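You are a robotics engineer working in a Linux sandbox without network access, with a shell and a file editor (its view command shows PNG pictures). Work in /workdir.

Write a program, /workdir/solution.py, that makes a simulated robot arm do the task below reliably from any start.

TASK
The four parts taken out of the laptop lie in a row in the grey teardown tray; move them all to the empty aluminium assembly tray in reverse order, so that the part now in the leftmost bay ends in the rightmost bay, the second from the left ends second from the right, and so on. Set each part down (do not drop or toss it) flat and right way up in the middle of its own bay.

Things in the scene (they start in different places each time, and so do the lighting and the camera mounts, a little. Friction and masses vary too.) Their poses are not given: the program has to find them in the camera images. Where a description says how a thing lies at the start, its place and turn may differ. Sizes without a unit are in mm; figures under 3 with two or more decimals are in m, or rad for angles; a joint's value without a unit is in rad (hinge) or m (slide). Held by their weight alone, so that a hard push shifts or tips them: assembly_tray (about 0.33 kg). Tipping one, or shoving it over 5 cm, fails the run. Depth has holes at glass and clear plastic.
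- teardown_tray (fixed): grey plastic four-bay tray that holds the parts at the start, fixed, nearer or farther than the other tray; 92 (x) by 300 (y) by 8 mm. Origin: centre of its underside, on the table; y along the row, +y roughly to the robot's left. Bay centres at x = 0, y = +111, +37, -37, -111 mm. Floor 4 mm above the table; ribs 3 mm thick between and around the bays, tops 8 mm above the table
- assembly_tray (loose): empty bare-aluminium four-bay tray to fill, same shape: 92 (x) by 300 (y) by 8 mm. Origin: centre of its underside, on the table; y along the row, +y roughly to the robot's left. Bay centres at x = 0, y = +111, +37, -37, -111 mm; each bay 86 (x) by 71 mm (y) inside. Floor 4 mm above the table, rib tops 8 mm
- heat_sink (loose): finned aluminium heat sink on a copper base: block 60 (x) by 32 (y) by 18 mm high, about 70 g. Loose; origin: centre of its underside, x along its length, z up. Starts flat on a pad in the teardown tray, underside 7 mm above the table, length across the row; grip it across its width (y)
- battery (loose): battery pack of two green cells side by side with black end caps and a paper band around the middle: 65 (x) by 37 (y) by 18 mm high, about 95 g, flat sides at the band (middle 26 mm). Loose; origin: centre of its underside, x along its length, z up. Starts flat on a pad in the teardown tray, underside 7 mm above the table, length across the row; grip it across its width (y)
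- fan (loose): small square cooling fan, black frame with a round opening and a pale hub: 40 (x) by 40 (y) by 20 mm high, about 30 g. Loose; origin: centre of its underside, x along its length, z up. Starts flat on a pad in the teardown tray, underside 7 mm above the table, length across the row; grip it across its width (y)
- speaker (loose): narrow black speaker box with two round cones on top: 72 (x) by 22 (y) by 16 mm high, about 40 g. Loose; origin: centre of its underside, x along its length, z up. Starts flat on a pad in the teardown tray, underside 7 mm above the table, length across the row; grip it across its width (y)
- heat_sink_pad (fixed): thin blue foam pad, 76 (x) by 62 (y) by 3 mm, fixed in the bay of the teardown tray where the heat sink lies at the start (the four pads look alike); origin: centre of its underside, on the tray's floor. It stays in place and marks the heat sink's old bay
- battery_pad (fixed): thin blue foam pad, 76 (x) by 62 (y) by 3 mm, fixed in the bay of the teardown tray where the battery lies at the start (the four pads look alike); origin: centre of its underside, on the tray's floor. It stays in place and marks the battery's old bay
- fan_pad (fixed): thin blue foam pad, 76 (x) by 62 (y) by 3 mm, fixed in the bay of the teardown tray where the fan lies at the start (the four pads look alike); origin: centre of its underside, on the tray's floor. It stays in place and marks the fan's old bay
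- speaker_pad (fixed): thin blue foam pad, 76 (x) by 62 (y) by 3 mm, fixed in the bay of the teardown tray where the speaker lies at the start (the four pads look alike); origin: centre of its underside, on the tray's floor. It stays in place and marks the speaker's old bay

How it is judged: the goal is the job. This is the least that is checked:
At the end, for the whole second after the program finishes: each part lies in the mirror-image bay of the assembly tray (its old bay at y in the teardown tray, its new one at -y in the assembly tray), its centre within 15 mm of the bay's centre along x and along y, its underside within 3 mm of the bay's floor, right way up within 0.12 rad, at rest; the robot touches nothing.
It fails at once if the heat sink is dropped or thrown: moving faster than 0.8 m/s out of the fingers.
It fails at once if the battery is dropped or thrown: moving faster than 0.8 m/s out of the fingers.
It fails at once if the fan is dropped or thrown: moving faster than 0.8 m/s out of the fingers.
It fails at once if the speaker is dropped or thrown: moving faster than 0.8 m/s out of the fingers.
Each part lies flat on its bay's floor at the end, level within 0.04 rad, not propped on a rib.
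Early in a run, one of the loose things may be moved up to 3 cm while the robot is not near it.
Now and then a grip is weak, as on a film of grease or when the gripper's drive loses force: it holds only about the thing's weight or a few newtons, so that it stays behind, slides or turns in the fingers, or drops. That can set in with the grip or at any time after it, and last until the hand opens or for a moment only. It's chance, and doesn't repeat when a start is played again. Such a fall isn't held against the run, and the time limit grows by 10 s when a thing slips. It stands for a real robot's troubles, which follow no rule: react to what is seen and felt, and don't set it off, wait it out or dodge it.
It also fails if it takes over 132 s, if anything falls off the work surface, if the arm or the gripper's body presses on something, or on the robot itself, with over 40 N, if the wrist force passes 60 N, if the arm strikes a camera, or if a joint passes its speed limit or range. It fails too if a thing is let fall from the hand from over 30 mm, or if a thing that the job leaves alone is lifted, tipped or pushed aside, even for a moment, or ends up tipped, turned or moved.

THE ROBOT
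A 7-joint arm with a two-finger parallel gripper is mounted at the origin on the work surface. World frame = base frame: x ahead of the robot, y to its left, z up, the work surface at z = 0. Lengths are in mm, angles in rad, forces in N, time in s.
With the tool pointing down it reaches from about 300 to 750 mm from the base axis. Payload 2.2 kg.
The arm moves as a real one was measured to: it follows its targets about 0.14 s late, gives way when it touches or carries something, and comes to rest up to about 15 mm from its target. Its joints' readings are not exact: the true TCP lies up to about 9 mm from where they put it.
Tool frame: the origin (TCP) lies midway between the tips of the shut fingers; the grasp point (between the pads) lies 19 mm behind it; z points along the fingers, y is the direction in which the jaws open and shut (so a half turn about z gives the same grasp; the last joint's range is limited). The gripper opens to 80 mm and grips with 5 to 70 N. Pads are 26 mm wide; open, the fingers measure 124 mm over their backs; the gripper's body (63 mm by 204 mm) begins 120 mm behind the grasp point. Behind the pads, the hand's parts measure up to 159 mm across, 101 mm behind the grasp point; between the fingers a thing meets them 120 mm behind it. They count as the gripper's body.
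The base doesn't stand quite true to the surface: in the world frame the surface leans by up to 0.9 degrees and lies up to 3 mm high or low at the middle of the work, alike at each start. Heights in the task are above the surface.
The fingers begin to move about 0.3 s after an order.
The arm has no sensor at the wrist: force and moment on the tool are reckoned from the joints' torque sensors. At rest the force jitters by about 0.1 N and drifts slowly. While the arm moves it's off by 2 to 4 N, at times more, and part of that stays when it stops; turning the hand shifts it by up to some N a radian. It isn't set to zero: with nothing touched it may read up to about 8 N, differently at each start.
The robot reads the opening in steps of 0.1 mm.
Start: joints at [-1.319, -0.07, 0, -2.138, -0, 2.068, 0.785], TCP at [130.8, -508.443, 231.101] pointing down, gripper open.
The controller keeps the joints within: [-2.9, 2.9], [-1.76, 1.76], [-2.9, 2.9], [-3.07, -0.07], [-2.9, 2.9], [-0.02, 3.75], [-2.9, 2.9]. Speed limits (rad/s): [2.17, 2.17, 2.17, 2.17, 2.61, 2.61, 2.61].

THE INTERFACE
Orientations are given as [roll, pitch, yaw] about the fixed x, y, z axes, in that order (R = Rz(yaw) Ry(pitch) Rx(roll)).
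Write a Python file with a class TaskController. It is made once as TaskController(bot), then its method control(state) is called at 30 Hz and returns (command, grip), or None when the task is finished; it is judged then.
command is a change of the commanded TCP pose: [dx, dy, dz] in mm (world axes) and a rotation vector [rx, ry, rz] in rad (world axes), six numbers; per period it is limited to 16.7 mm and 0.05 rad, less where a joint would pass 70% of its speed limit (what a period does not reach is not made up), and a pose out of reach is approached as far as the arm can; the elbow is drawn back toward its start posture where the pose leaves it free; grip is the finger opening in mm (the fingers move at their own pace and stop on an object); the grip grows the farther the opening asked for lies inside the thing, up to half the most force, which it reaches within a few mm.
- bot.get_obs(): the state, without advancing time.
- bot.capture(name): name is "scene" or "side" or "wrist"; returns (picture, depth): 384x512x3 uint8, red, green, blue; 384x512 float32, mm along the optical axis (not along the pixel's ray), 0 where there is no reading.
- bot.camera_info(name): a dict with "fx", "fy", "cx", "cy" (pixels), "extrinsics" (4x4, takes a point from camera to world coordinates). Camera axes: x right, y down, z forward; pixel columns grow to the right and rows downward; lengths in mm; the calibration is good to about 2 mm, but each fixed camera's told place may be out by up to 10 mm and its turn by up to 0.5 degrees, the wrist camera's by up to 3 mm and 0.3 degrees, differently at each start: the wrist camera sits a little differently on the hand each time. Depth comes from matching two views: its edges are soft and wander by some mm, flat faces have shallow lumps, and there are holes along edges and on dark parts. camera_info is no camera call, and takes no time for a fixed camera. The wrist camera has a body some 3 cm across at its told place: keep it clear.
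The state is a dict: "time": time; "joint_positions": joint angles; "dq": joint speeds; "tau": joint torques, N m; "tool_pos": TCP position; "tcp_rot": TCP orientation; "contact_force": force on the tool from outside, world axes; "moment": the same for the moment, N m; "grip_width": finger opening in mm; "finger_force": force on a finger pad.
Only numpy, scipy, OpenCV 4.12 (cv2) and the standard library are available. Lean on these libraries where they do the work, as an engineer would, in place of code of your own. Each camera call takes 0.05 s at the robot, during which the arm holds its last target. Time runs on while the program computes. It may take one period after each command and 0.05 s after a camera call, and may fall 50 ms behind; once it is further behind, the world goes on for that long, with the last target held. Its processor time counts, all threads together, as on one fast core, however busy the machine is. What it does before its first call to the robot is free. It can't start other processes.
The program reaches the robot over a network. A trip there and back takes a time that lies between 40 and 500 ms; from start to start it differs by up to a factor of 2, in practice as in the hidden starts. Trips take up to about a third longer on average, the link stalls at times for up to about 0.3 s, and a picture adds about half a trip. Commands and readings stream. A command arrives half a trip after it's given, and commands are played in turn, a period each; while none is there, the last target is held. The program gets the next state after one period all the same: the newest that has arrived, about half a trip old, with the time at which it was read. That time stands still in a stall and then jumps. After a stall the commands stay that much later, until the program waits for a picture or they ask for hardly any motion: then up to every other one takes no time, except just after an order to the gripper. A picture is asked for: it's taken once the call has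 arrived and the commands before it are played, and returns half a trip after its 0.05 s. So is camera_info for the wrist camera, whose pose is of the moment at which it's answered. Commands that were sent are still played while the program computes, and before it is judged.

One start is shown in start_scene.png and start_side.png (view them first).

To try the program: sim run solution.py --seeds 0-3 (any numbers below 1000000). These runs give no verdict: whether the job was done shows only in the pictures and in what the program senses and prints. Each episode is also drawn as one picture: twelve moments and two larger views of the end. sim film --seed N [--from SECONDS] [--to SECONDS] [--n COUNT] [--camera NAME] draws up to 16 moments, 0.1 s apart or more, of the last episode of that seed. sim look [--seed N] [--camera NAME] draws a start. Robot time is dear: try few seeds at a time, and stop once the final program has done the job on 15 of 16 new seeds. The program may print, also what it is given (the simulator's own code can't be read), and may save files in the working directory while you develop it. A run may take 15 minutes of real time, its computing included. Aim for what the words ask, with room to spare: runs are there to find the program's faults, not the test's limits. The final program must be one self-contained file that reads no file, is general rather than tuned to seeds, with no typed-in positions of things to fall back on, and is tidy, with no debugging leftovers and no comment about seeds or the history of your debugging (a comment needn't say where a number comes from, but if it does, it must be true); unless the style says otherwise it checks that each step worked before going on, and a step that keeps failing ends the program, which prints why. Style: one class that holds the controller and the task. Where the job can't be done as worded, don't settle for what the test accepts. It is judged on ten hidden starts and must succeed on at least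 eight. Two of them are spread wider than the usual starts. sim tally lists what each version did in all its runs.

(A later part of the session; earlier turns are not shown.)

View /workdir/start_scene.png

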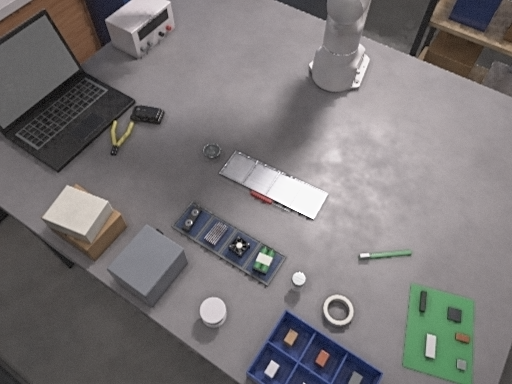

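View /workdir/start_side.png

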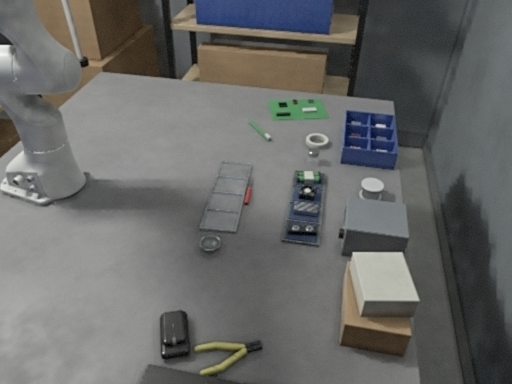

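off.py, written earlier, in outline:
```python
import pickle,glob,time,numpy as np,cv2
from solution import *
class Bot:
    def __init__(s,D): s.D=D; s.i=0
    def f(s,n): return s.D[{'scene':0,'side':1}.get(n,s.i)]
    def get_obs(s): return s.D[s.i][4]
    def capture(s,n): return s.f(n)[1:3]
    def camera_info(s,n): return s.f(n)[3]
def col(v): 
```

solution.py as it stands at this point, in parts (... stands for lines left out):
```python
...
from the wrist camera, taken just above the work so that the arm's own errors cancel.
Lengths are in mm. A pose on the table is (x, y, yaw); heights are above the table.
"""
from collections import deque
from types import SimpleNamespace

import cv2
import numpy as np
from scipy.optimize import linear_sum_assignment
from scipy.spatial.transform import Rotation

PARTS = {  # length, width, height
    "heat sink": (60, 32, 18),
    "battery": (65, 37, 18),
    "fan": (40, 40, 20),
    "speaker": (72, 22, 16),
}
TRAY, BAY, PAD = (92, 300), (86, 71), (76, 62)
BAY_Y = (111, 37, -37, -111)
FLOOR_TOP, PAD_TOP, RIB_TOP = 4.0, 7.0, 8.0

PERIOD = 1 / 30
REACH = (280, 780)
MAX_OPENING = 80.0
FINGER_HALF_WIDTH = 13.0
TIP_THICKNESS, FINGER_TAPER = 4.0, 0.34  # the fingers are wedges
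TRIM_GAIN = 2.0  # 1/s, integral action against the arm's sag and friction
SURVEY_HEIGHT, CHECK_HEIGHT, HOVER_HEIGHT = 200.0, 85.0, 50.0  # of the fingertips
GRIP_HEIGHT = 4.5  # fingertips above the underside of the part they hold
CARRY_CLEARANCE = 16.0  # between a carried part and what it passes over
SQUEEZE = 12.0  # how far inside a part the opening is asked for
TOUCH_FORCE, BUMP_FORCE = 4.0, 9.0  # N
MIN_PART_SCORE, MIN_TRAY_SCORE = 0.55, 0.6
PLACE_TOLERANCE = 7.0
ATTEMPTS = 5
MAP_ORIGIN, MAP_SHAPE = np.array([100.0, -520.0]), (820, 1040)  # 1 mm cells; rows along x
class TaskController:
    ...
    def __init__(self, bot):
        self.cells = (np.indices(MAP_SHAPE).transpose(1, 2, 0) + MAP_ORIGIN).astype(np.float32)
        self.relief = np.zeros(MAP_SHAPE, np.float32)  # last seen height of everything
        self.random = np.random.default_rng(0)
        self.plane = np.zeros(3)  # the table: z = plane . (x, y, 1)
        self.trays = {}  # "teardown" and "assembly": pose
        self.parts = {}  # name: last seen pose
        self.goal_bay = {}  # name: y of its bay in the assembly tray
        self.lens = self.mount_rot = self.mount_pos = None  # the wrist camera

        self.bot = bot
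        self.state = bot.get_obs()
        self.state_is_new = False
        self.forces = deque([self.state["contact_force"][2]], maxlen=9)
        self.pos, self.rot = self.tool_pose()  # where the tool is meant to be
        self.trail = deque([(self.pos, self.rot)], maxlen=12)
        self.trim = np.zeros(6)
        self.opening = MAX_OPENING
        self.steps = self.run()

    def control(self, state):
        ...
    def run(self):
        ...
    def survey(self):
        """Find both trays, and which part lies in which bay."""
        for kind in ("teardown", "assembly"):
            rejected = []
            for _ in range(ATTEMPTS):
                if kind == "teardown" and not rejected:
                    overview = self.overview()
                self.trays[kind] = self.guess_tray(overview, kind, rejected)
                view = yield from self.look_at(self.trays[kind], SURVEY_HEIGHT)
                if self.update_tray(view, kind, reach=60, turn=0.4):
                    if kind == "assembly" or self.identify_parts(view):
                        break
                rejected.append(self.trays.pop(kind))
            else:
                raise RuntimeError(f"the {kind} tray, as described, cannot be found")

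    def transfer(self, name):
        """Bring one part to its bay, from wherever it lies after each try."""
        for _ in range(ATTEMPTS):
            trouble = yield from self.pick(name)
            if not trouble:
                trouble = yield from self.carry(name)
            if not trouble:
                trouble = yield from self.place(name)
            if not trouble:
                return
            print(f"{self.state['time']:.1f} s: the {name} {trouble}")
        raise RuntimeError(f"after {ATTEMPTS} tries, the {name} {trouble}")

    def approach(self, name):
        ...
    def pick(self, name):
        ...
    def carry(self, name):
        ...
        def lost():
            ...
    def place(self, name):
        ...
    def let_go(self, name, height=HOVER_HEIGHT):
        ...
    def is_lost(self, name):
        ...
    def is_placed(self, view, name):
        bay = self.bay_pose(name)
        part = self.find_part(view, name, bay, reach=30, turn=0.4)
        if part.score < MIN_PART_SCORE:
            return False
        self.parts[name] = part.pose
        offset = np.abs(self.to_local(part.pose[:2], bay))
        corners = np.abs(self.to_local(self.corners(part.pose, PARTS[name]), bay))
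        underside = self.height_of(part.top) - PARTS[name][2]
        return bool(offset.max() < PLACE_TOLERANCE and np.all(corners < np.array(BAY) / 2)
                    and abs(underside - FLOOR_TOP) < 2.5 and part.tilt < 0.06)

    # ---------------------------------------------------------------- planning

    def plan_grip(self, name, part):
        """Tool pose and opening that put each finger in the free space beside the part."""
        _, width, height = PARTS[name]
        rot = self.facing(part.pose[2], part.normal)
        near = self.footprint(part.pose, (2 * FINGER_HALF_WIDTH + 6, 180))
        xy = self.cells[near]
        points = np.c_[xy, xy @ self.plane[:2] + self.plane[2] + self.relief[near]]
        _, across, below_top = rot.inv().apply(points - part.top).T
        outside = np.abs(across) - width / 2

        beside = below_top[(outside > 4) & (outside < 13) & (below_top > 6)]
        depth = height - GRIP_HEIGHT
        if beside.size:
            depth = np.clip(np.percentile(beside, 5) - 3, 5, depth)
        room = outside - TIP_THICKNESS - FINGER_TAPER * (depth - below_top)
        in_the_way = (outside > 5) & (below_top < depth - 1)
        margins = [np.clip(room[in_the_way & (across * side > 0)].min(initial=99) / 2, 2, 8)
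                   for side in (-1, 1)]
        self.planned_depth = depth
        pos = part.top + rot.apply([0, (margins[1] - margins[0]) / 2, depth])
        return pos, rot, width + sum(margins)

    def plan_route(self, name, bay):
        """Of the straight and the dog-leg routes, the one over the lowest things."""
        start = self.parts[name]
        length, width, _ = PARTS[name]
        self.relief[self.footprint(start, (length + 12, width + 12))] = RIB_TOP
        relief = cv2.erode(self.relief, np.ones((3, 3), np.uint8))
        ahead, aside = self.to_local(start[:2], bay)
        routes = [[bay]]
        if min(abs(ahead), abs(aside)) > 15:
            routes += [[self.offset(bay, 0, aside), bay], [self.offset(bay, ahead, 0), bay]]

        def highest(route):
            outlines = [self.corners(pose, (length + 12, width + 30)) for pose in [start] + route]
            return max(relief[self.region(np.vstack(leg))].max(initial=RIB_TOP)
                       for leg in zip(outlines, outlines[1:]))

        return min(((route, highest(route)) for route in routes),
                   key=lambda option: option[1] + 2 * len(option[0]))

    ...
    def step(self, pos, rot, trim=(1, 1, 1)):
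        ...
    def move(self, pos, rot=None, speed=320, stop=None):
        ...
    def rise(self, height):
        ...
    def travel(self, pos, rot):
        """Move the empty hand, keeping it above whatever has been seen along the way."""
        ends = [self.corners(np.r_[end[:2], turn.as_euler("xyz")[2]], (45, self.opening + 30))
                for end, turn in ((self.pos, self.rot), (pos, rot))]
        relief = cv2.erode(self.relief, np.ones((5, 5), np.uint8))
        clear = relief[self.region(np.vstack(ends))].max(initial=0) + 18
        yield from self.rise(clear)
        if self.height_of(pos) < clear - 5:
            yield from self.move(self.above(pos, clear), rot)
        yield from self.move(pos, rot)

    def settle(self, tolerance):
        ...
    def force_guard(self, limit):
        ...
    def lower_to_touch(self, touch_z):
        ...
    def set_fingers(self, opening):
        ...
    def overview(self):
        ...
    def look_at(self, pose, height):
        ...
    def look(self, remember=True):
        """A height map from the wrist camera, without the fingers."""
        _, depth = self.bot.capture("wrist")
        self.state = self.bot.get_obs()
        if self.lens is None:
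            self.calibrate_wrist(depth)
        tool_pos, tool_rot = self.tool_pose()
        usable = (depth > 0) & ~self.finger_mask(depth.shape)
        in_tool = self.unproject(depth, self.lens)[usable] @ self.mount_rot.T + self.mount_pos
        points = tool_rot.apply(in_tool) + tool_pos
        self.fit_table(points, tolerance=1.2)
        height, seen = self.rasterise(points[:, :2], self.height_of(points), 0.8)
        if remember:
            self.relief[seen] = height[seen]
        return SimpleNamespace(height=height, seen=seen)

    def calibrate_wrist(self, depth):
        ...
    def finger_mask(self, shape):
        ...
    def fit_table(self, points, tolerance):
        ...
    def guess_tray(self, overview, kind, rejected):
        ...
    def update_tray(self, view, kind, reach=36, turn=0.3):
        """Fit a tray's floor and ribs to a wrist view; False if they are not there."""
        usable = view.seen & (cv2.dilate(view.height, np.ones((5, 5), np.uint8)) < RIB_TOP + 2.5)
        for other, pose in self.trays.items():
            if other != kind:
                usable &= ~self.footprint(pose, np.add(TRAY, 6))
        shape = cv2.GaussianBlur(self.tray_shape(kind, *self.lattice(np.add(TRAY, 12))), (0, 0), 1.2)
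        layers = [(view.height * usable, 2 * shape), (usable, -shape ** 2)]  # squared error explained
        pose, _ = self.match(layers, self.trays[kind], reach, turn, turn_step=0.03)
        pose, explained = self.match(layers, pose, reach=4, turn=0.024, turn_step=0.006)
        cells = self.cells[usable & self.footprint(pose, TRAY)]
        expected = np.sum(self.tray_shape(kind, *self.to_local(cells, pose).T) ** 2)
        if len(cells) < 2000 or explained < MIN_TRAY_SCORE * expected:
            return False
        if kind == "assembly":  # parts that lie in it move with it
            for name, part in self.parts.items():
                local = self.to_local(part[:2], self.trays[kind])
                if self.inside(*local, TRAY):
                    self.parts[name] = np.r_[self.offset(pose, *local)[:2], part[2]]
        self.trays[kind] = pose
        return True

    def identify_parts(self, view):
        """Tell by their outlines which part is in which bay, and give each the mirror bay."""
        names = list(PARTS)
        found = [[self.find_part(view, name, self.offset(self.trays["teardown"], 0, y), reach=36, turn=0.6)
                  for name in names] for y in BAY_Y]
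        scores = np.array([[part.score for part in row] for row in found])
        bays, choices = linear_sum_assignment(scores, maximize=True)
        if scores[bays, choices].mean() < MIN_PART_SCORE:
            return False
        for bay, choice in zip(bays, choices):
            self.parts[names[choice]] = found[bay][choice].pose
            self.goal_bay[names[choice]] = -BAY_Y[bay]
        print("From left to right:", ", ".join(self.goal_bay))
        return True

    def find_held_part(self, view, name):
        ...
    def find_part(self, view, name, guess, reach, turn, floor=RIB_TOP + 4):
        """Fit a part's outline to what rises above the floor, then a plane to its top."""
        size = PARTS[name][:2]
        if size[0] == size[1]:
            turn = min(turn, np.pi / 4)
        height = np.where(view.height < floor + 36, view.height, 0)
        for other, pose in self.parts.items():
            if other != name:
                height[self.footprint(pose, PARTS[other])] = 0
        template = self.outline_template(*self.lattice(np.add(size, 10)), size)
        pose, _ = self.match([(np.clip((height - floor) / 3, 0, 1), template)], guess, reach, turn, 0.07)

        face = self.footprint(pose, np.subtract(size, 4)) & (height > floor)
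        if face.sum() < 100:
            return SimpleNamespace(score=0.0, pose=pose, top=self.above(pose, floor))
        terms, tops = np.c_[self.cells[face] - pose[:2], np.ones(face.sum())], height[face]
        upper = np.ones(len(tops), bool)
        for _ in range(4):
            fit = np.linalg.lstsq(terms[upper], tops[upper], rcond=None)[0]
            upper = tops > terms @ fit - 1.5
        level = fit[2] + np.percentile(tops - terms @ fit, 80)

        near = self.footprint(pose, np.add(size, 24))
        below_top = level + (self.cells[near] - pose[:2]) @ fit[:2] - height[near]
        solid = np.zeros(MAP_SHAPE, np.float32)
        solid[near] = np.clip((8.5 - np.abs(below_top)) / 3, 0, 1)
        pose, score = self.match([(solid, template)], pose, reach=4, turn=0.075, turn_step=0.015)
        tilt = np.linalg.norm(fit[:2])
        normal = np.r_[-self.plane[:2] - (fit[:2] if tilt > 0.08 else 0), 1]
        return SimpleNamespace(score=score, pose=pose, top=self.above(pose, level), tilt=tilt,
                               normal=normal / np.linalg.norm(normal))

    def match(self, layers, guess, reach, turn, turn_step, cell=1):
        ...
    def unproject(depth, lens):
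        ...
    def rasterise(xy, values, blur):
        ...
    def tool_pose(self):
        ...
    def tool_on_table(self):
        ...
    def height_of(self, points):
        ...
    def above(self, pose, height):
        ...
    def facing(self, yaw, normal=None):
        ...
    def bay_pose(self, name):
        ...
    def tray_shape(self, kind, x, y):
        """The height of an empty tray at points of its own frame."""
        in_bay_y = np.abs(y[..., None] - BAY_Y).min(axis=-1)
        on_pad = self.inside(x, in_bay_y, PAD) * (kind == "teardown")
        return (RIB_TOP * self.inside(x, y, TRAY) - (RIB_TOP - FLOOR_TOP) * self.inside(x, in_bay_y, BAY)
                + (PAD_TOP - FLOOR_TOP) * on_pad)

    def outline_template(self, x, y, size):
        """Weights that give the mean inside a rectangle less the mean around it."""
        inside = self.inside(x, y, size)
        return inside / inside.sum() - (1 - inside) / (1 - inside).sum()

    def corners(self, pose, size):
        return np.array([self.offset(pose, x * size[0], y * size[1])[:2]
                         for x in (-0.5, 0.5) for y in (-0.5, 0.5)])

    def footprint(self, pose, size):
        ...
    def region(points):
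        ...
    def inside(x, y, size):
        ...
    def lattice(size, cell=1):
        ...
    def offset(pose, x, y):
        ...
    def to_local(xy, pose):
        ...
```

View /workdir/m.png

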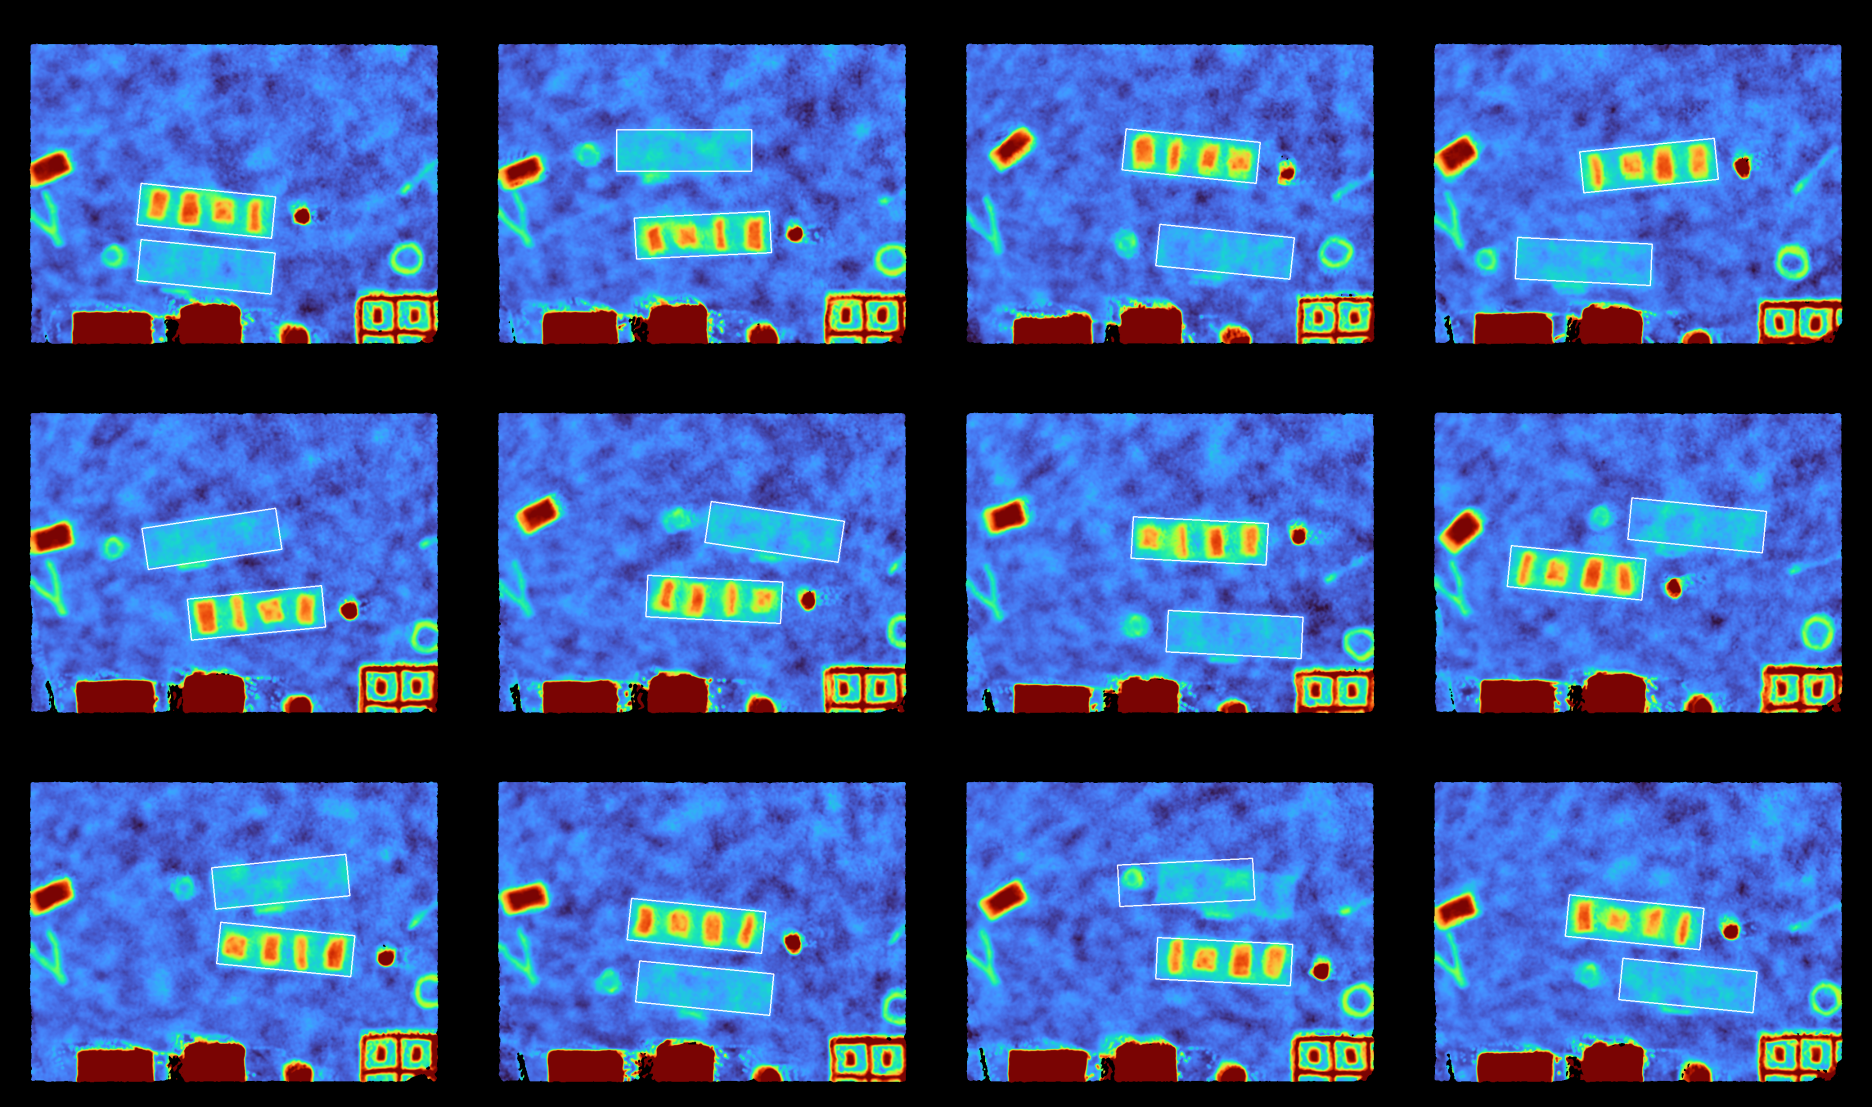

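```bash
cd /workdir; cat > off2.py <<'E'
from off import *
ims=[]
for f,i in (('d/ex_25932.pkl',5),('d/ex_80637.pkl',5),('d/ex_88942.pkl',2)):
    D,_=pickle.load(open(f,'rb')); b=Bot(D); c=TaskController(b)
    o=c.overview()
    for k in('teardown','assembly'): c.trays[k]=c.guess_tray(o,k,[])
    b.i=i; v=c.look(); c.update_tray(v,'teardown'); c.identify_parts(v); h=cv2.resize(col(v),None,fx=4,fy=4,interpolation=0)
    print(v.height.max(),o.height.max())
    for p,sz in [(c.trays['teardown'],TRAY)]+[(c.parts[n],PARTS[n]) for n in c.parts]:
        cv2.polylines(h,[cv2.convexHull(np.rint((c.corners(p,sz)-MAP_ORIGIN)[:,::-1]*4+1.5).astype('i4'))],True,(255,255,255),1)
    x,y=((c.trays['teardown'][:2]-MAP_ORIGIN)*4).astype(int); ims.append(h[x-260:x+260,y-650:y+900])
cv2.imwrite('m.png',np.vstack(ims))
E
python3 off2.py
```

View /workdir/m.png

```text
From left to right: speaker, fan, battery, heat sink
45.708344 122.19285
From left to right: battery, speaker, fan, heat sink
35.59022 122.779945
From left to right: fan, heat sink, speaker, battery
32.697918 122.030655
```

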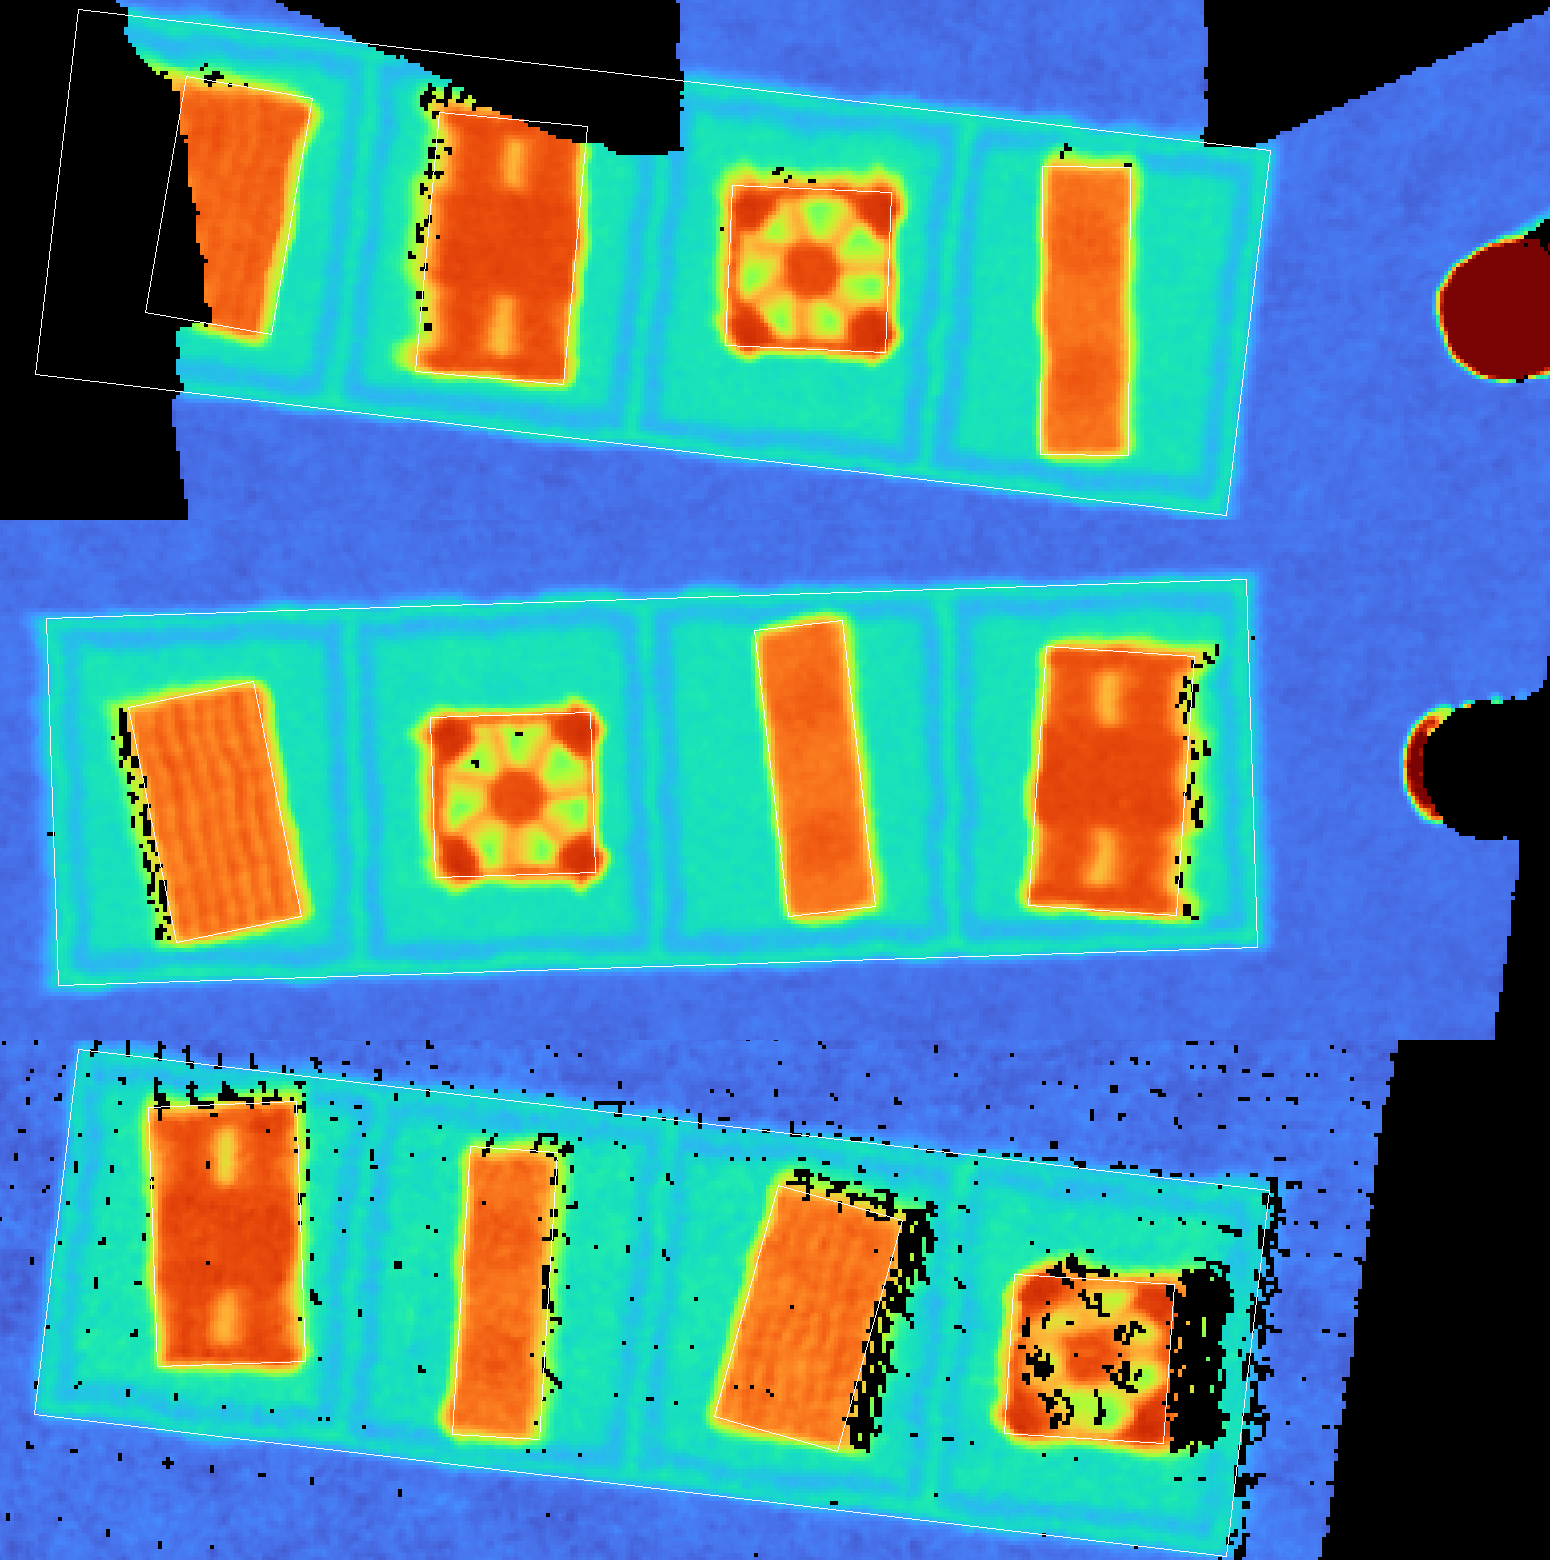

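```bash
cd /workdir; cat > p1.py <<'E'
s=open('solution.py').read()
def r(a,b):
    global s
    assert s.count(a)==1,a
    s=s.replace(a,b)
a=s.index('        for kind in ("teardown", "assembly"):\n            rejected'); b=s.index('    def transfer')
s=s[:a]+'''        overview = self.overview()
        tall = cv2.dilate(overview.height * (overview.height > 35), np.ones((15, 15), np.uint8))
        for kind in ("teardown", "assembly"):
            rejected = []
            for _ in range(ATTEMPTS):
                guess = self.trays[kind] = self.guess_tray(overview, kind, rejected)
                view = yield from self.look_at(guess, SURVEY_HEIGHT)
                found = self.update_tray(view, kind, reach=130, turn=0.4)
                if found and np.linalg.norm(self.trays[kind][:2] - guess[:2]) > 40:
                    view = yield from self.look_at(self.trays[kind], SURVEY_HEIGHT)
                    found = self.update_tray(view, kind, reach=130)
                if found and (kind == "assembly" or self.identify_parts(view)):
                    break
                rejected.append(guess)
            else:
                raise RuntimeError(f"the {kind} tray, as described, cannot be found")
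            if kind == "teardown":  # being fixed, it ties the two kinds of map together
                self.tall = ndimage.shift(tall, (self.trays[kind] - guess)[:2], order=0)

'''+s[b:]
r('from scipy.optimize','from scipy import ndimage\nfrom scipy.optimize')
r('''        self.random =''','''        self.tall = np.zeros(MAP_SHAPE, np.float32)  # tall things, as the fixed cameras saw them
        self.random =''')
r('''        self.lens = self.mount_rot''','''        self.planned_depth = 0.0  # of the fingertips below the top of the gripped part
        self.lens = self.mount_rot''')
r('relief = cv2.erode(self.relief, np.ones((3, 3), np.uint8))','relief = self.obstacles()')
r('''        relief = cv2.erode(self.relief, np.ones((5, 5), np.uint8))
        clear = relief[''','''        clear = self.obstacles()[''')
r('''    def plan_grip(''','''    def obstacles(self):
        return np.maximum(cv2.medianBlur(self.relief, 5), self.tall)

    def plan_grip(''')
r('self.plane[2] + self.relief[near]','self.plane[2] + self.obstacles()[near]')
r('''        pose, _ = self.match(layers, self.trays[kind], reach, turn, turn_step=0.03)
''','''        coarse = [(image, template[::2, ::2]) for image, template in layers]
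        pose, _ = self.match(coarse, self.trays[kind], reach, turn, turn_step=0.03, cell=2)
''')
r('_, depth = self.bot.capture("wrist")','picture, depth = self.bot.capture("wrist")')
r('''        return SimpleNamespace(height=height, seen=seen)
''','''        red, green, blue = picture[usable].T.astype(float)
        is_green = green > 1.15 * np.maximum(red, blue) + 5
        return SimpleNamespace(height=height, seen=seen, green_points=points[is_green, :2])
''')
r('Tell by their outlines which','Tell by outline and colour which')
r('''        bays, choices = linear_sum_assignment(scores, maximize=True)
''','''        colour, battery = np.zeros_like(scores), names.index("battery")
        for bay, row in enumerate(found):
            spots = self.to_local(view.green_points, row[battery].pose)
            colour[bay, battery] = min(self.inside(*spots.T, PARTS["battery"]).sum() / 800, 0.5)
        bays, choices = linear_sum_assignment(scores + colour, maximize=True)
''')
r('''        template = self.outline_template(*self.lattice(np.add(size, 10)), size)
''','''        x, y = self.lattice(np.add(size, 10))
        template = self.outline_template(x, y, size, self.is_solid(name, x, y))
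''')
r('''        if face.sum() < 100:''','''        face[face] = self.is_solid(name, *(self.cells[face] - pose[:2]).T)
        if face.sum() < 80:''')
r('''np.subtract(size, 4)) &''','''np.subtract(size, 3)) &''')
r('''    def outline_template(self, x, y, size):
        """Weights that give the mean inside a rectangle less the mean around it."""
        inside = self.inside(x, y, size)
        return inside / inside.sum() - (1 - inside) / (1 - inside).sum()
''','''    def outline_template(self, x, y, size, solid=1):
        """Weights that give the mean over a rectangle's solid cells less the mean around it."""
        inside = self.inside(x, y, size)
        return inside * solid / np.sum(inside * solid) - (1 - inside) / np.sum(1 - inside)

    @staticmethod
    def is_solid(name, x, y):
        """Where a part's top is closed: everywhere but between the fan's hub and frame."""
        radius = np.hypot(x, y)
        return (name != "fan") | (radius < FAN_GAP[0]) | (radius > FAN_GAP[1])
''')
r('''TRAY, BAY, PAD =''','''FAN_GAP = (6, 19)  # radii
FIN_DIP = 1.5  # the depth camera sees the heat sink's finned top this much too low
TRAY, BAY, PAD =''')
r('''        return SimpleNamespace(score=score, pose=pose, top=self.above(pose, level), tilt=tilt,
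                               normal=normal / np.linalg.norm(normal))''','''        top = self.above(pose, level + FIN_DIP * (name == "heat sink"))
        return SimpleNamespace(score=score, pose=pose, top=top, tilt=tilt,
                               normal=normal / np.linalg.norm(normal))''')
open('solution.py','w').write(s)
E
python3 p1.py; python3 off.py | grep '^     '
cat > dbg_tail.py <<'E'

import pickle
np.set_printoptions(suppress=True,precision=2,linewidth=170)
_T=TaskController
class _Bot:
    def __init__(s,b): s.b=b; s.C=[]; s.I={}
    def get_obs(s): return s.b.get_obs()
    def camera_info(s,n): s.I[n]=s.b.camera_info(n); return s.I[n]
    def capture(s,n):
        r=s.b.capture(n); s.C.append((n,r[0],r[1],s.b.get_obs())); return r
class TaskController(_T):
    def __init__(s,bot):
        s.L=[]; s.T=[]; super().__init__(_Bot(bot))
    def log(s,*a): s.T.append('%.2f '%s.state['time']+' '.join(('%.2f'%x if isinstance(x,float) else str(x)) for x in a)); open('/workdir/d/run_%s.txt'%s.tag(),'w').write('\n'.join(s.T)+'\n')
    def tag(s): return int(abs(np.array(s.bot.I['scene']['extrinsics']).sum())*1000)%100000
    def control(s,st):
        r=super().control(st); s.L.append((st,s.pos,s.trim,s.opening))
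        if len(s.L)==1: print('tag',s.tag())
        if r is None: pickle.dump(([(n,a,b,s.bot.I[n],c) for n,a,b,c in s.bot.C],s.L),open('/workdir/d/run_%s.pkl'%s.tag(),'wb'))
        return r
    def find_part(s,v,n,g,reach,*a,**k):
        p=super().find_part(v,n,g,reach,*a,**k)
        if s.goal_bay: s.log('  part',len(s.bot.C)-1,n,p.score,p.pose,'under',s.height_of(p.top)-PARTS[n][2],'tilt',getattr(p,'tilt',0),'inbay',s.to_local(p.pose[:2],s.bay_pose(n)),'rel',p.top-s.state['tool_pos'])
        return p
    def update_tray(s,v,k,**a):
        r=super().update_tray(v,k,**a); s.log('  tray',k,r,s.trays[k],s.plane*[100,100,1]); return r
    def plan_grip(s,n,p):
        r=super().plan_grip(n,p); s.log('grip',n,r[0],r[2],s.planned_depth); return r
    def plan_route(s,*a):
        r=super().plan_route(*a); s.log('route',len(r[0]),r[1],'err',s.state['tool_pos']-s.pos,'w',s.state['grip_width'],'f',s.state['finger_force']); return r
    def lower_to_touch(s,z):
        f=np.mean(s.forces); yield from super().lower_to_touch(z); s.log('touch',s.state['tool_pos'][2]-z,'err',s.state['tool_pos']-s.pos,'F',max(s.forces)-f)
E
cat > go.sh <<'E'
cat solution.py dbg_tail.py > dev.py; sim run dev.py --seeds $1
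E
sh go.sh 0; cat d/run_*.txt
```

```text
      speaker 0.36 [-39.594 105.541] [548.684  40.062  -0.002] 6.856300007023783 0.04778581067532882
      fan 0.51 [-3.521 40.468] [577.257 -28.636  -0.047] 5.317264017914507 0.09575772003858704
      battery 0.63 [-19.   -36.03] [ 553.326 -102.924   -0.082] 7.109324346567206 0.02516535915850157
      heat sink 0.73 [  -3.542 -107.471] [ 560.702 -175.645   -0.252] 4.09435923265309 0.006639729168827557
      speaker 0.9 [ -0.854 109.9  ] [590.311  39.769  -0.008] 7.736136918840252 0.008446018202246644
      fan 0.79 [-2.479 40.688] [580.549 -28.77   -0.038] 6.463049826800919 0.01049535611926357
      battery 0.87 [  0.001 -36.045] [ 573.979 -105.262   -0.073] 7.332994210072446 0.002415610396036944
      heat sink 0.83 [   0.177 -108.035] [ 565.679 -176.771   -0.218] 7.060500990302238 0.008792985846052002
      speaker 0.9 [ -0.858 108.935] [589.319  39.922  -0.003] 7.672120262560092 0.011304243033066475
      fan 0.81 [-3.202 39.783] [578.849 -28.473  -0.033] 6.378808142454059 0.02246852325624111
      battery 0.86 [  1.    -37.015] [ 573.981 -105.232   -0.103] 7.289811861451035 0.0015854750498578178
      heat sink 0.68 [  -0.718 -106.94 ] [ 564.043 -174.468   -0.188] 7.534678261394909 0.004264371293438607
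      battery 0.87 [  3.272 114.78 ] [631.952 110.942  -0.068] 7.284498901205019 0.0049522281930553785
      speaker 0.91 [-1.277 40.92 ] [629.767  36.975   0.117] 7.678601005969654 0.0013394535732418951
      fan 0.82 [  3. -35.] [636.471 -38.77    0.047] 6.520445933921053 0.002474856439614873
      heat sink 0.84 [   4.841 -109.307] [ 640.689 -112.98     0.202] 6.948516335892116 0.016284917283324617
      fan 0.77 [  1.082 110.088] [462.993 137.3    -0.063] 6.275928210882203 0.007385991635172037
      heat sink 0.83 [-0.696 39.118] [452.873  67.032  -0.273] 6.7287117003384935 0.014739272895655872
      speaker 0.89 [  2.01  -36.859] [446.616  -8.735  -0.063] 7.651462392778953 0.018501108054906
      battery 0.91 [  -4.517 -107.612] [431.805 -78.228   0.037] 7.257025369564339 0.007251722334180277
      fan 0.79 [ -0.015 110.985] [463.121 139.195  -0.103] 6.48823360504834 0.01209665565053998
      heat sink 0.83 [-1.701 39.26 ] [453.002  68.167  -0.273] 3.7704787956043226 0.056884397657171
      speaker 0.89 [  2.063 -37.828] [447.665  -8.828  -0.078] 7.439463610024919 0.012469524575745893
      battery 0.69 [  -3.531 -107.443] [433.915 -77.3     0.007] 7.322557004295003 0.010630806614167142
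      fan 0.78 [  1.027 111.087] [463.409 141.277  -0.063] 6.53986450840441 0.006859387147736647
      heat sink 0.79 [-1.701 39.26 ] [452.244  70.27   -0.258] 5.345445638914349 0.054667640910391564
      speaker 0.91 [  3.063 -37.788] [447.905  -6.802  -0.063] 7.597541788698727 0.00029909054487050056
      battery 0.8 [  -1.396 -108.152] [435.194 -76.152   0.007] 7.240110107368018 0.012467350847455004
seed 0: stopped at 132.01 s: out of time (132.01 s, 2.08 s of it while the program computed)
  peaks (forces smoothed over 0.04 s; joint_speed as a share of its limit): {'wrist_N': 5.06, 'joint_speed': 0.47}
  printed:
    tag 96856
    From left to right: battery, speaker, fan, heat sink
    92.7 s: the heat sink does not lie flat in the middle of its bay
    110.1 s: the heat sink does not lie flat in the middle of its bay
    127.9 s: the heat sink does not lie flat in the middle of its bay
seed 0 drawn, picture: /workdir/pics/film_13_0.png
1 run
4.17   tray teardown True [632.42  -4.89   0.03] [ 2.07 -0.26 -7.71]
6.35   tray assembly True [448. -47.   0.] [ 2.01  0.19 -6.46]
10.32   part 4 battery 0.85 [632.05 110.97  -0.07] under 7.20 tilt 0.00 inbay [184.05 268.97] rel [  1.72   1.37 -25.13]
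10.32 grip battery [632.35 111.01  18.21] 53.00 13.50
14.36 route 2 8.063415 err [ 0.91  0.26 -0.43] w 34.54 f 35.00
16.16   part 5 battery 0.82 [632.15 111.75  -0.06] under 24.58 tilt 0.00 inbay [184.15 269.75] rel [-3.    0.17 14.02]
20.59   tray assembly True [447. -46.   0.] [ 1.94  0.16 -6.3 ]
20.59   part 6 battery 0.84 [ 446.05 -157.79   -0.01] under 23.01 tilt 0.01 inbay [-0.95 -0.79] rel [-3.    0.02 14.1 ]
23.42 touch 0.33 err [ 1.37 -0.97  0.99] F 4.71
27.24   tray assembly True [446. -46.   0.] [ 1.93  0.02 -6.51]
27.24   part 7 battery 0.86 [ 451. -159.    0.] under 4.26 tilt 0.01 inbay [ 5. -2.] rel [  4.78  -2.89 -62.68]
30.42   part 8 speaker 0.90 [628.84  35.81   0.12] under 7.69 tilt 0.01 inbay [182.84 118.81] rel [ -4.67  -0.85 -25.9 ]
30.42 grip speaker [629.08  35.82  18.27] 38.00 11.50
35.63 route 2 8.0 err [ 1.08  0.12 -0.34] w 19.59 f 35.00
37.93   part 9 speaker 0.81 [626.05  35.52   0.12] under 24.77 tilt 0.01 inbay [180.05 118.52] rel [-1.99 -0.23 12.01]
41.37   tray assembly True [447. -46.   0.] [ 1.92  0.25 -5.98]
41.37   part 10 speaker 0.79 [445.36 -83.38   0.01] under 23.34 tilt 0.01 inbay [-1.64 -0.38] rel [-2.   -0.03 12.04]
43.88 touch 0.74 err [ 2.28 -0.42  1.  ] F 4.45
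46.88   tray assembly True [447. -46.   0.] [ 2.01  0.11 -6.4 ]
46.88   part 11 speaker 0.91 [450. -84.   0.] under 4.66 tilt 0.01 inbay [ 3. -1.] rel [  1.18  -0.8  -62.92]
49.91   part 12 fan 0.77 [634.33 -37.85   0.06] under 6.65 tilt 0.01 inbay [187.33 -28.85] rel [ -2.29   2.24 -23.6 ]
49.91 grip fan [634.66 -37.84  17.  ] 56.00 15.50
56.91 route 1 8.0 err [ 0.52  0.04 -1.37] w 37.77 f 34.99
59.04   part 13 fan 0.56 [630.42 -36.95   0.03] under 24.53 tilt 0.05 inbay [183.42 -27.95] rel [-3.17  0.86 15.82]
62.91   tray assembly True [448. -44.   0.] [ 2.02  0.36 -6.47]
62.91   part 14 fan 0.54 [444.43  -9.81  -0.03] under 23.52 tilt 0.06 inbay [-3.57 -2.81] rel [-3.16 -0.96 15.68]
65.57 touch -1.87 err [1.91 0.2  1.  ] F 4.39
68.92   tray assembly True [448. -45.   0.] [ 2.09  0.26 -6.76]
68.92   part 15 fan 0.82 [450.  -8.   0.] under 3.70 tilt 0.01 inbay [2. 0.] rel [  2.23  -0.81 -61.65]
72.09   part 16 heat sink 0.73 [ 638.4  -112.41    0.2 ] under 4.29 tilt 0.03 inbay [ 190.4  -178.41] rel [ -2.73   1.04 -27.85]
72.09 grip heat sink [ 638.63 -112.4    16.  ] 48.00 12.15
79.31 route 2 8.0 err [ 0.48 -0.17 -1.24] w 29.80 f 35.00
81.97   part 17 heat sink 0.72 [ 633.42 -112.17    0.22] under 24.97 tilt 0.02 inbay [ 185.42 -178.17] rel [-1.96 -0.38 13.96]
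86.81   tray assembly True [449. -44.   0.] [ 2.12  0.53 -6.8 ]
86.81   part 18 heat sink 0.72 [444.24  65.47   0.02] under 23.35 tilt 0.02 inbay [-4.76 -1.53] rel [-2.   -0.   13.92]
89.99 touch -2.26 err [2.07 0.58 1.  ] F 5.41
92.73   tray assembly True [449. -45.   0.] [ 2.05  0.41 -6.16]
92.73   part 19 heat sink 0.74 [453.  67.   0.] under 0.86 tilt 0.01 inbay [4. 1.] rel [  0.86  -0.07 -61.49]
94.86   part 20 heat sink 0.74 [453.  67.   0.] under 1.39 tilt 0.02 inbay [4. 1.] rel [ -0.29  -0.38 -30.64]
94.86 grip heat sink [453.26  67.05  10.13] 48.00 12.17
100.58 route 1 8.0 err [ 0.43  0.27 -0.36] w 29.69 f 36.01
102.72   part 21 heat sink 0.74 [449.76  67.19  -0.  ] under 23.70 tilt 0.03 inbay [0.76 1.19] rel [-3.    0.   12.95]
103.52   tray assembly True [449. -45.   0.] [ 2.11  0.45 -6.7 ]
103.52   part 22 heat sink 0.71 [444.43  65.95   0.  ] under 24.09 tilt 0.03 inbay [-4.57 -0.05] rel [-3.   -0.   13.09]
107.68 touch -2.15 err [1.85 0.13 1.02] F 5.85
110.08   tray assembly True [449.   -45.     0.01] [ 2.1  0.4 -6.2]
110.08   part 23 heat sink 0.75 [453.34  65.03  -0.01] under 1.03 tilt 0.01 inbay [ 5. -1.] rel [ -0.64  -0.62 -59.51]
112.22   part 24 heat sink 0.75 [453.35  66.03  -0.02] under 1.23 tilt 0.00 inbay [ 5.01 -0.  ] rel [ -0.36   1.2  -30.98]
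112.22 grip heat sink [453.61  66.08  10.09] 48.00 12.07
118.47 route 1 8.0 err [ 1.25  0.28 -0.68] w 29.80 f 34.99
120.62   part 25 heat sink 0.73 [449.    66.05  -0.01] under 24.16 tilt 0.01 inbay [0.66 0.05] rel [-4.    0.1  13.29]
121.42   tray assembly True [449. -44.   0.] [ 2.14  0.44 -6.87]
121.42   part 26 heat sink 0.73 [442.45  66.91  -0.  ] under 24.48 tilt 0.01 inbay [-6.55 -0.09] rel [-4.    0.07 13.32]
125.46 touch -2.22 err [1.78 0.51 1.  ] F 5.00
127.86   tray assembly True [449. -45.   0.] [ 2.1   0.4  -6.11]
127.86   part 27 heat sink 0.73 [453.  67.   0.] under 0.80 tilt 0.03 inbay [4. 1.] rel [ -1.96   0.24 -59.62]
129.99   part 28 heat sink 0.74 [454.  67.   0.] under 1.54 tilt 0.03 inbay [5. 1.] rel [  0.57   0.39 -30.7 ]
129.99 grip heat sink [454.25  67.06  10.15] 48.00 12.36
Traceback (most recent call last):
  File "/workdir/off.py", line 25, in <module>
    for n in c.parts: p=c.find_part(v,n,c.parts[n],10,.2); print('     ',n,round(p.score,2),c.to_local(p.pose[:2],c.trays['teardown']),p.pose,c.height_of(p.top)-PARTS[n][2],p.tilt)
                                                                                                                                                                             ^^^^^^
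AttributeError: 'types.SimpleNamespace' object has no attribute 'tilt'
```

```bash
cd /workdir; sed -i 's/if r is None: pickle/if r is None or 130.5<st["time"]<130.6: pickle/' dbg_tail.py; sed -i 's/abs(underside - FLOOR_TOP) < 2.5/underside < FLOOR_TOP + 2.0/' solution.py; rm d/run_*; sh go.sh 4; cat d/run_*.txt
```

View /workdir/pics/film_13_0.png

```text
seed 4: ran (93.81 s, 2.23 s of it while the program computed)
  peaks (forces smoothed over 0.04 s; joint_speed as a share of its limit): {'wrist_N': 5.21, 'joint_speed': 0.42}
  printed:
    tag 17588
    From left to right: speaker, fan, battery, heat sink
    71.9 s: the heat sink slipped out of the fingers
    Done: all four parts lie in their bays.
seed 4 drawn, picture: /workdir/pics/film_14_4.png
1 run
3.90   tray teardown True [577.23 -69.36  -0.12] [  1.91  -0.55 -10.1 ]
6.28   tray assembly True [702.61 -73.6   -0.09] [  2.05  -0.59 -10.97]
9.80   part 4 speaker 0.92 [589.27  40.95  -0.  ] under 7.65 tilt 0.01 inbay [-123.6   214.41] rel [  3.04   0.99 -24.26]
9.80 grip speaker [589.5   40.95  14.4 ] 38.00 11.50
12.88 route 2 8.0 err [0.74 0.15 0.64] w 19.70 f 34.97
14.71   part 5 speaker 0.80 [589.07  41.13  -0.  ] under 23.79 tilt 0.00 inbay [-123.81  214.57] rel [-3.    0.01 11.03]
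17.87   tray assembly True [700.73 -72.42  -0.08] [  1.98  -0.44 -10.89]
17.87   part 6 speaker 0.80 [ 690.73 -182.46   -0.09] under 23.42 tilt 0.01 inbay [-0.95  0.51] rel [-2.99  0.28 10.9 ]
21.22 touch 0.78 err [ 0.84 -0.45  1.02] F 9.62
23.48   tray assembly True [700.73 -72.42  -0.09] [ 1.81 -0.44 -9.8 ]
23.48   part 7 speaker 0.90 [ 693.87 -184.25   -0.09] under 4.66 tilt 0.01 inbay [ 3. -1.] rel [ -2.07  -0.69 -61.3 ]
27.27   part 8 fan 0.77 [577.52 -26.55  -0.07] under 6.73 tilt 0.01 inbay [-126.77   71.86] rel [ -2.26   1.93 -21.74]
27.27 grip fan [577.83 -26.58  13.04] 56.00 15.50
33.03 route 2 8.0 err [ 1.03  0.09 -0.45] w 37.88 f 34.96
35.42   part 9 fan 0.57 [572.84 -27.36  -0.06] under 24.04 tilt 0.05 inbay [-131.35   70.65] rel [-3.28 -0.78 15.01]
38.00   tray assembly True [702.72 -72.6   -0.09] [  2.01  -0.34 -10.43]
38.00   part 10 fan 0.57 [ 693.49 -109.66   -0.08] under 24.36 tilt 0.01 inbay [-5.93 -0.73] rel [-3.26 -0.93 15.29]
40.90 touch -0.81 err [ 0.62 -0.11  0.97] F 4.69
43.27   tray assembly True [701.73 -72.51  -0.09] [  1.96  -0.41 -10.33]
43.27   part 11 fan 0.79 [ 702.47 -109.44   -0.06] under 3.54 tilt 0.02 inbay [3.99 0.28] rel [ -3.12  -1.61 -60.29]
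46.51   part 12 battery 0.85 [ 570.19 -102.85   -0.07] under 7.26 tilt 0.01 inbay [-128.36  -78.78] rel [  1.22   2.61 -24.02]
46.51 grip battery [ 570.46 -102.89   13.1 ] 53.00 13.50
51.93 route 2 8.701202 err [-0.07 -0.17  0.02] w 34.54 f 34.97
53.86   part 13 battery 0.81 [ 570.45 -102.93   -0.07] under 24.66 tilt 0.00 inbay [-128.09  -78.85] rel [ 0.    0.   13.66]
57.10   tray assembly True [702.9  -70.6   -0.09] [  2.04  -0.27 -10.16]
57.10   part 14 battery 0.81 [704.45 -35.78  -0.09] under 23.98 tilt 0.00 inbay [-1.72 -2.19] rel [-1.    0.09 13.53]
60.24 touch -0.14 err [ 1.89 -0.56  0.72] F 4.51
62.50   tray assembly True [702.8  -71.59  -0.09] [  2.06  -0.34 -10.56]
62.50   part 15 battery 0.88 [710.26 -35.13  -0.09] under 4.25 tilt 0.01 inbay [4. 0.] rel [  1.77  -0.35 -62.39]
66.23   part 16 heat sink 0.78 [ 561.23 -174.78   -0.21] under 4.31 tilt 0.02 inbay [-131.26 -227.02] rel [ -3.89   1.94 -27.2 ]
66.23 grip heat sink [ 561.46 -174.82   11.3 ] 48.00 12.14
68.95 route 2 8.701202 err [ 1.23 -0.47 -0.06] w 29.19 f 35.00
72.56   part 17 heat sink 0.77 [ 561.01 -174.79   -0.21] under 4.10 tilt 0.02 inbay [-131.48 -227.05] rel [ -0.61  -0.04 -30.55]
72.56 grip heat sink [ 561.23 -174.82   11.27] 48.00 11.93
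78.91 route 2 8.352764 err [ 3.58 -0.26 -0.1 ] w 29.29 f 35.02
80.78   part 18 heat sink 0.74 [ 560.3  -174.52   -0.21] under 24.03 tilt 0.01 inbay [-132.22 -226.84] rel [-3.91  0.84 12.59]
84.49   tray assembly True [703.8  -71.68  -0.09] [  2.15  -0.17 -10.45]
84.49   part 19 heat sink 0.71 [710.63  37.66  -0.09] under 21.11 tilt 0.01 inbay [-2.81 -1.49] rel [-3.98  0.36 12.89]
87.92 touch -2.18 err [1.05 0.06 0.99] F 4.99
90.21   tray assembly True [702.71 -72.58  -0.09] [  2.08  -0.22 -10.46]
90.21   part 20 heat sink 0.79 [716.12  37.64  -0.08] under 0.71 tilt 0.02 inbay [3. 0.] rel [ -4.55  -1.02 -64.98]
92.19   tray assembly True [702.71 -72.58  -0.09] [  2.1   -0.35 -10.89]
92.19   part 21 speaker 0.89 [ 696.09 -185.46   -0.08] under 4.72 tilt 0.02 inbay [ 4. -2.] rel [  22.3  -116.58  -99.71]
92.19   part 21 fan 0.80 [ 704.22 -109.89   -0.06] under 3.39 tilt 0.01 inbay [5. 0.] rel [ 30.43 -41.01 -97.13]
92.19   part 21 battery 0.89 [711.25 -35.22  -0.09] under 4.26 tilt 0.01 inbay [5. 1.] rel [ 37.47  33.66 -98.37]
92.19   part 21 heat sink 0.82 [716.21  38.64  -0.08] under 3.94 tilt 0.03 inbay [3. 1.] rel [ 42.42 107.52 -98.85]
```

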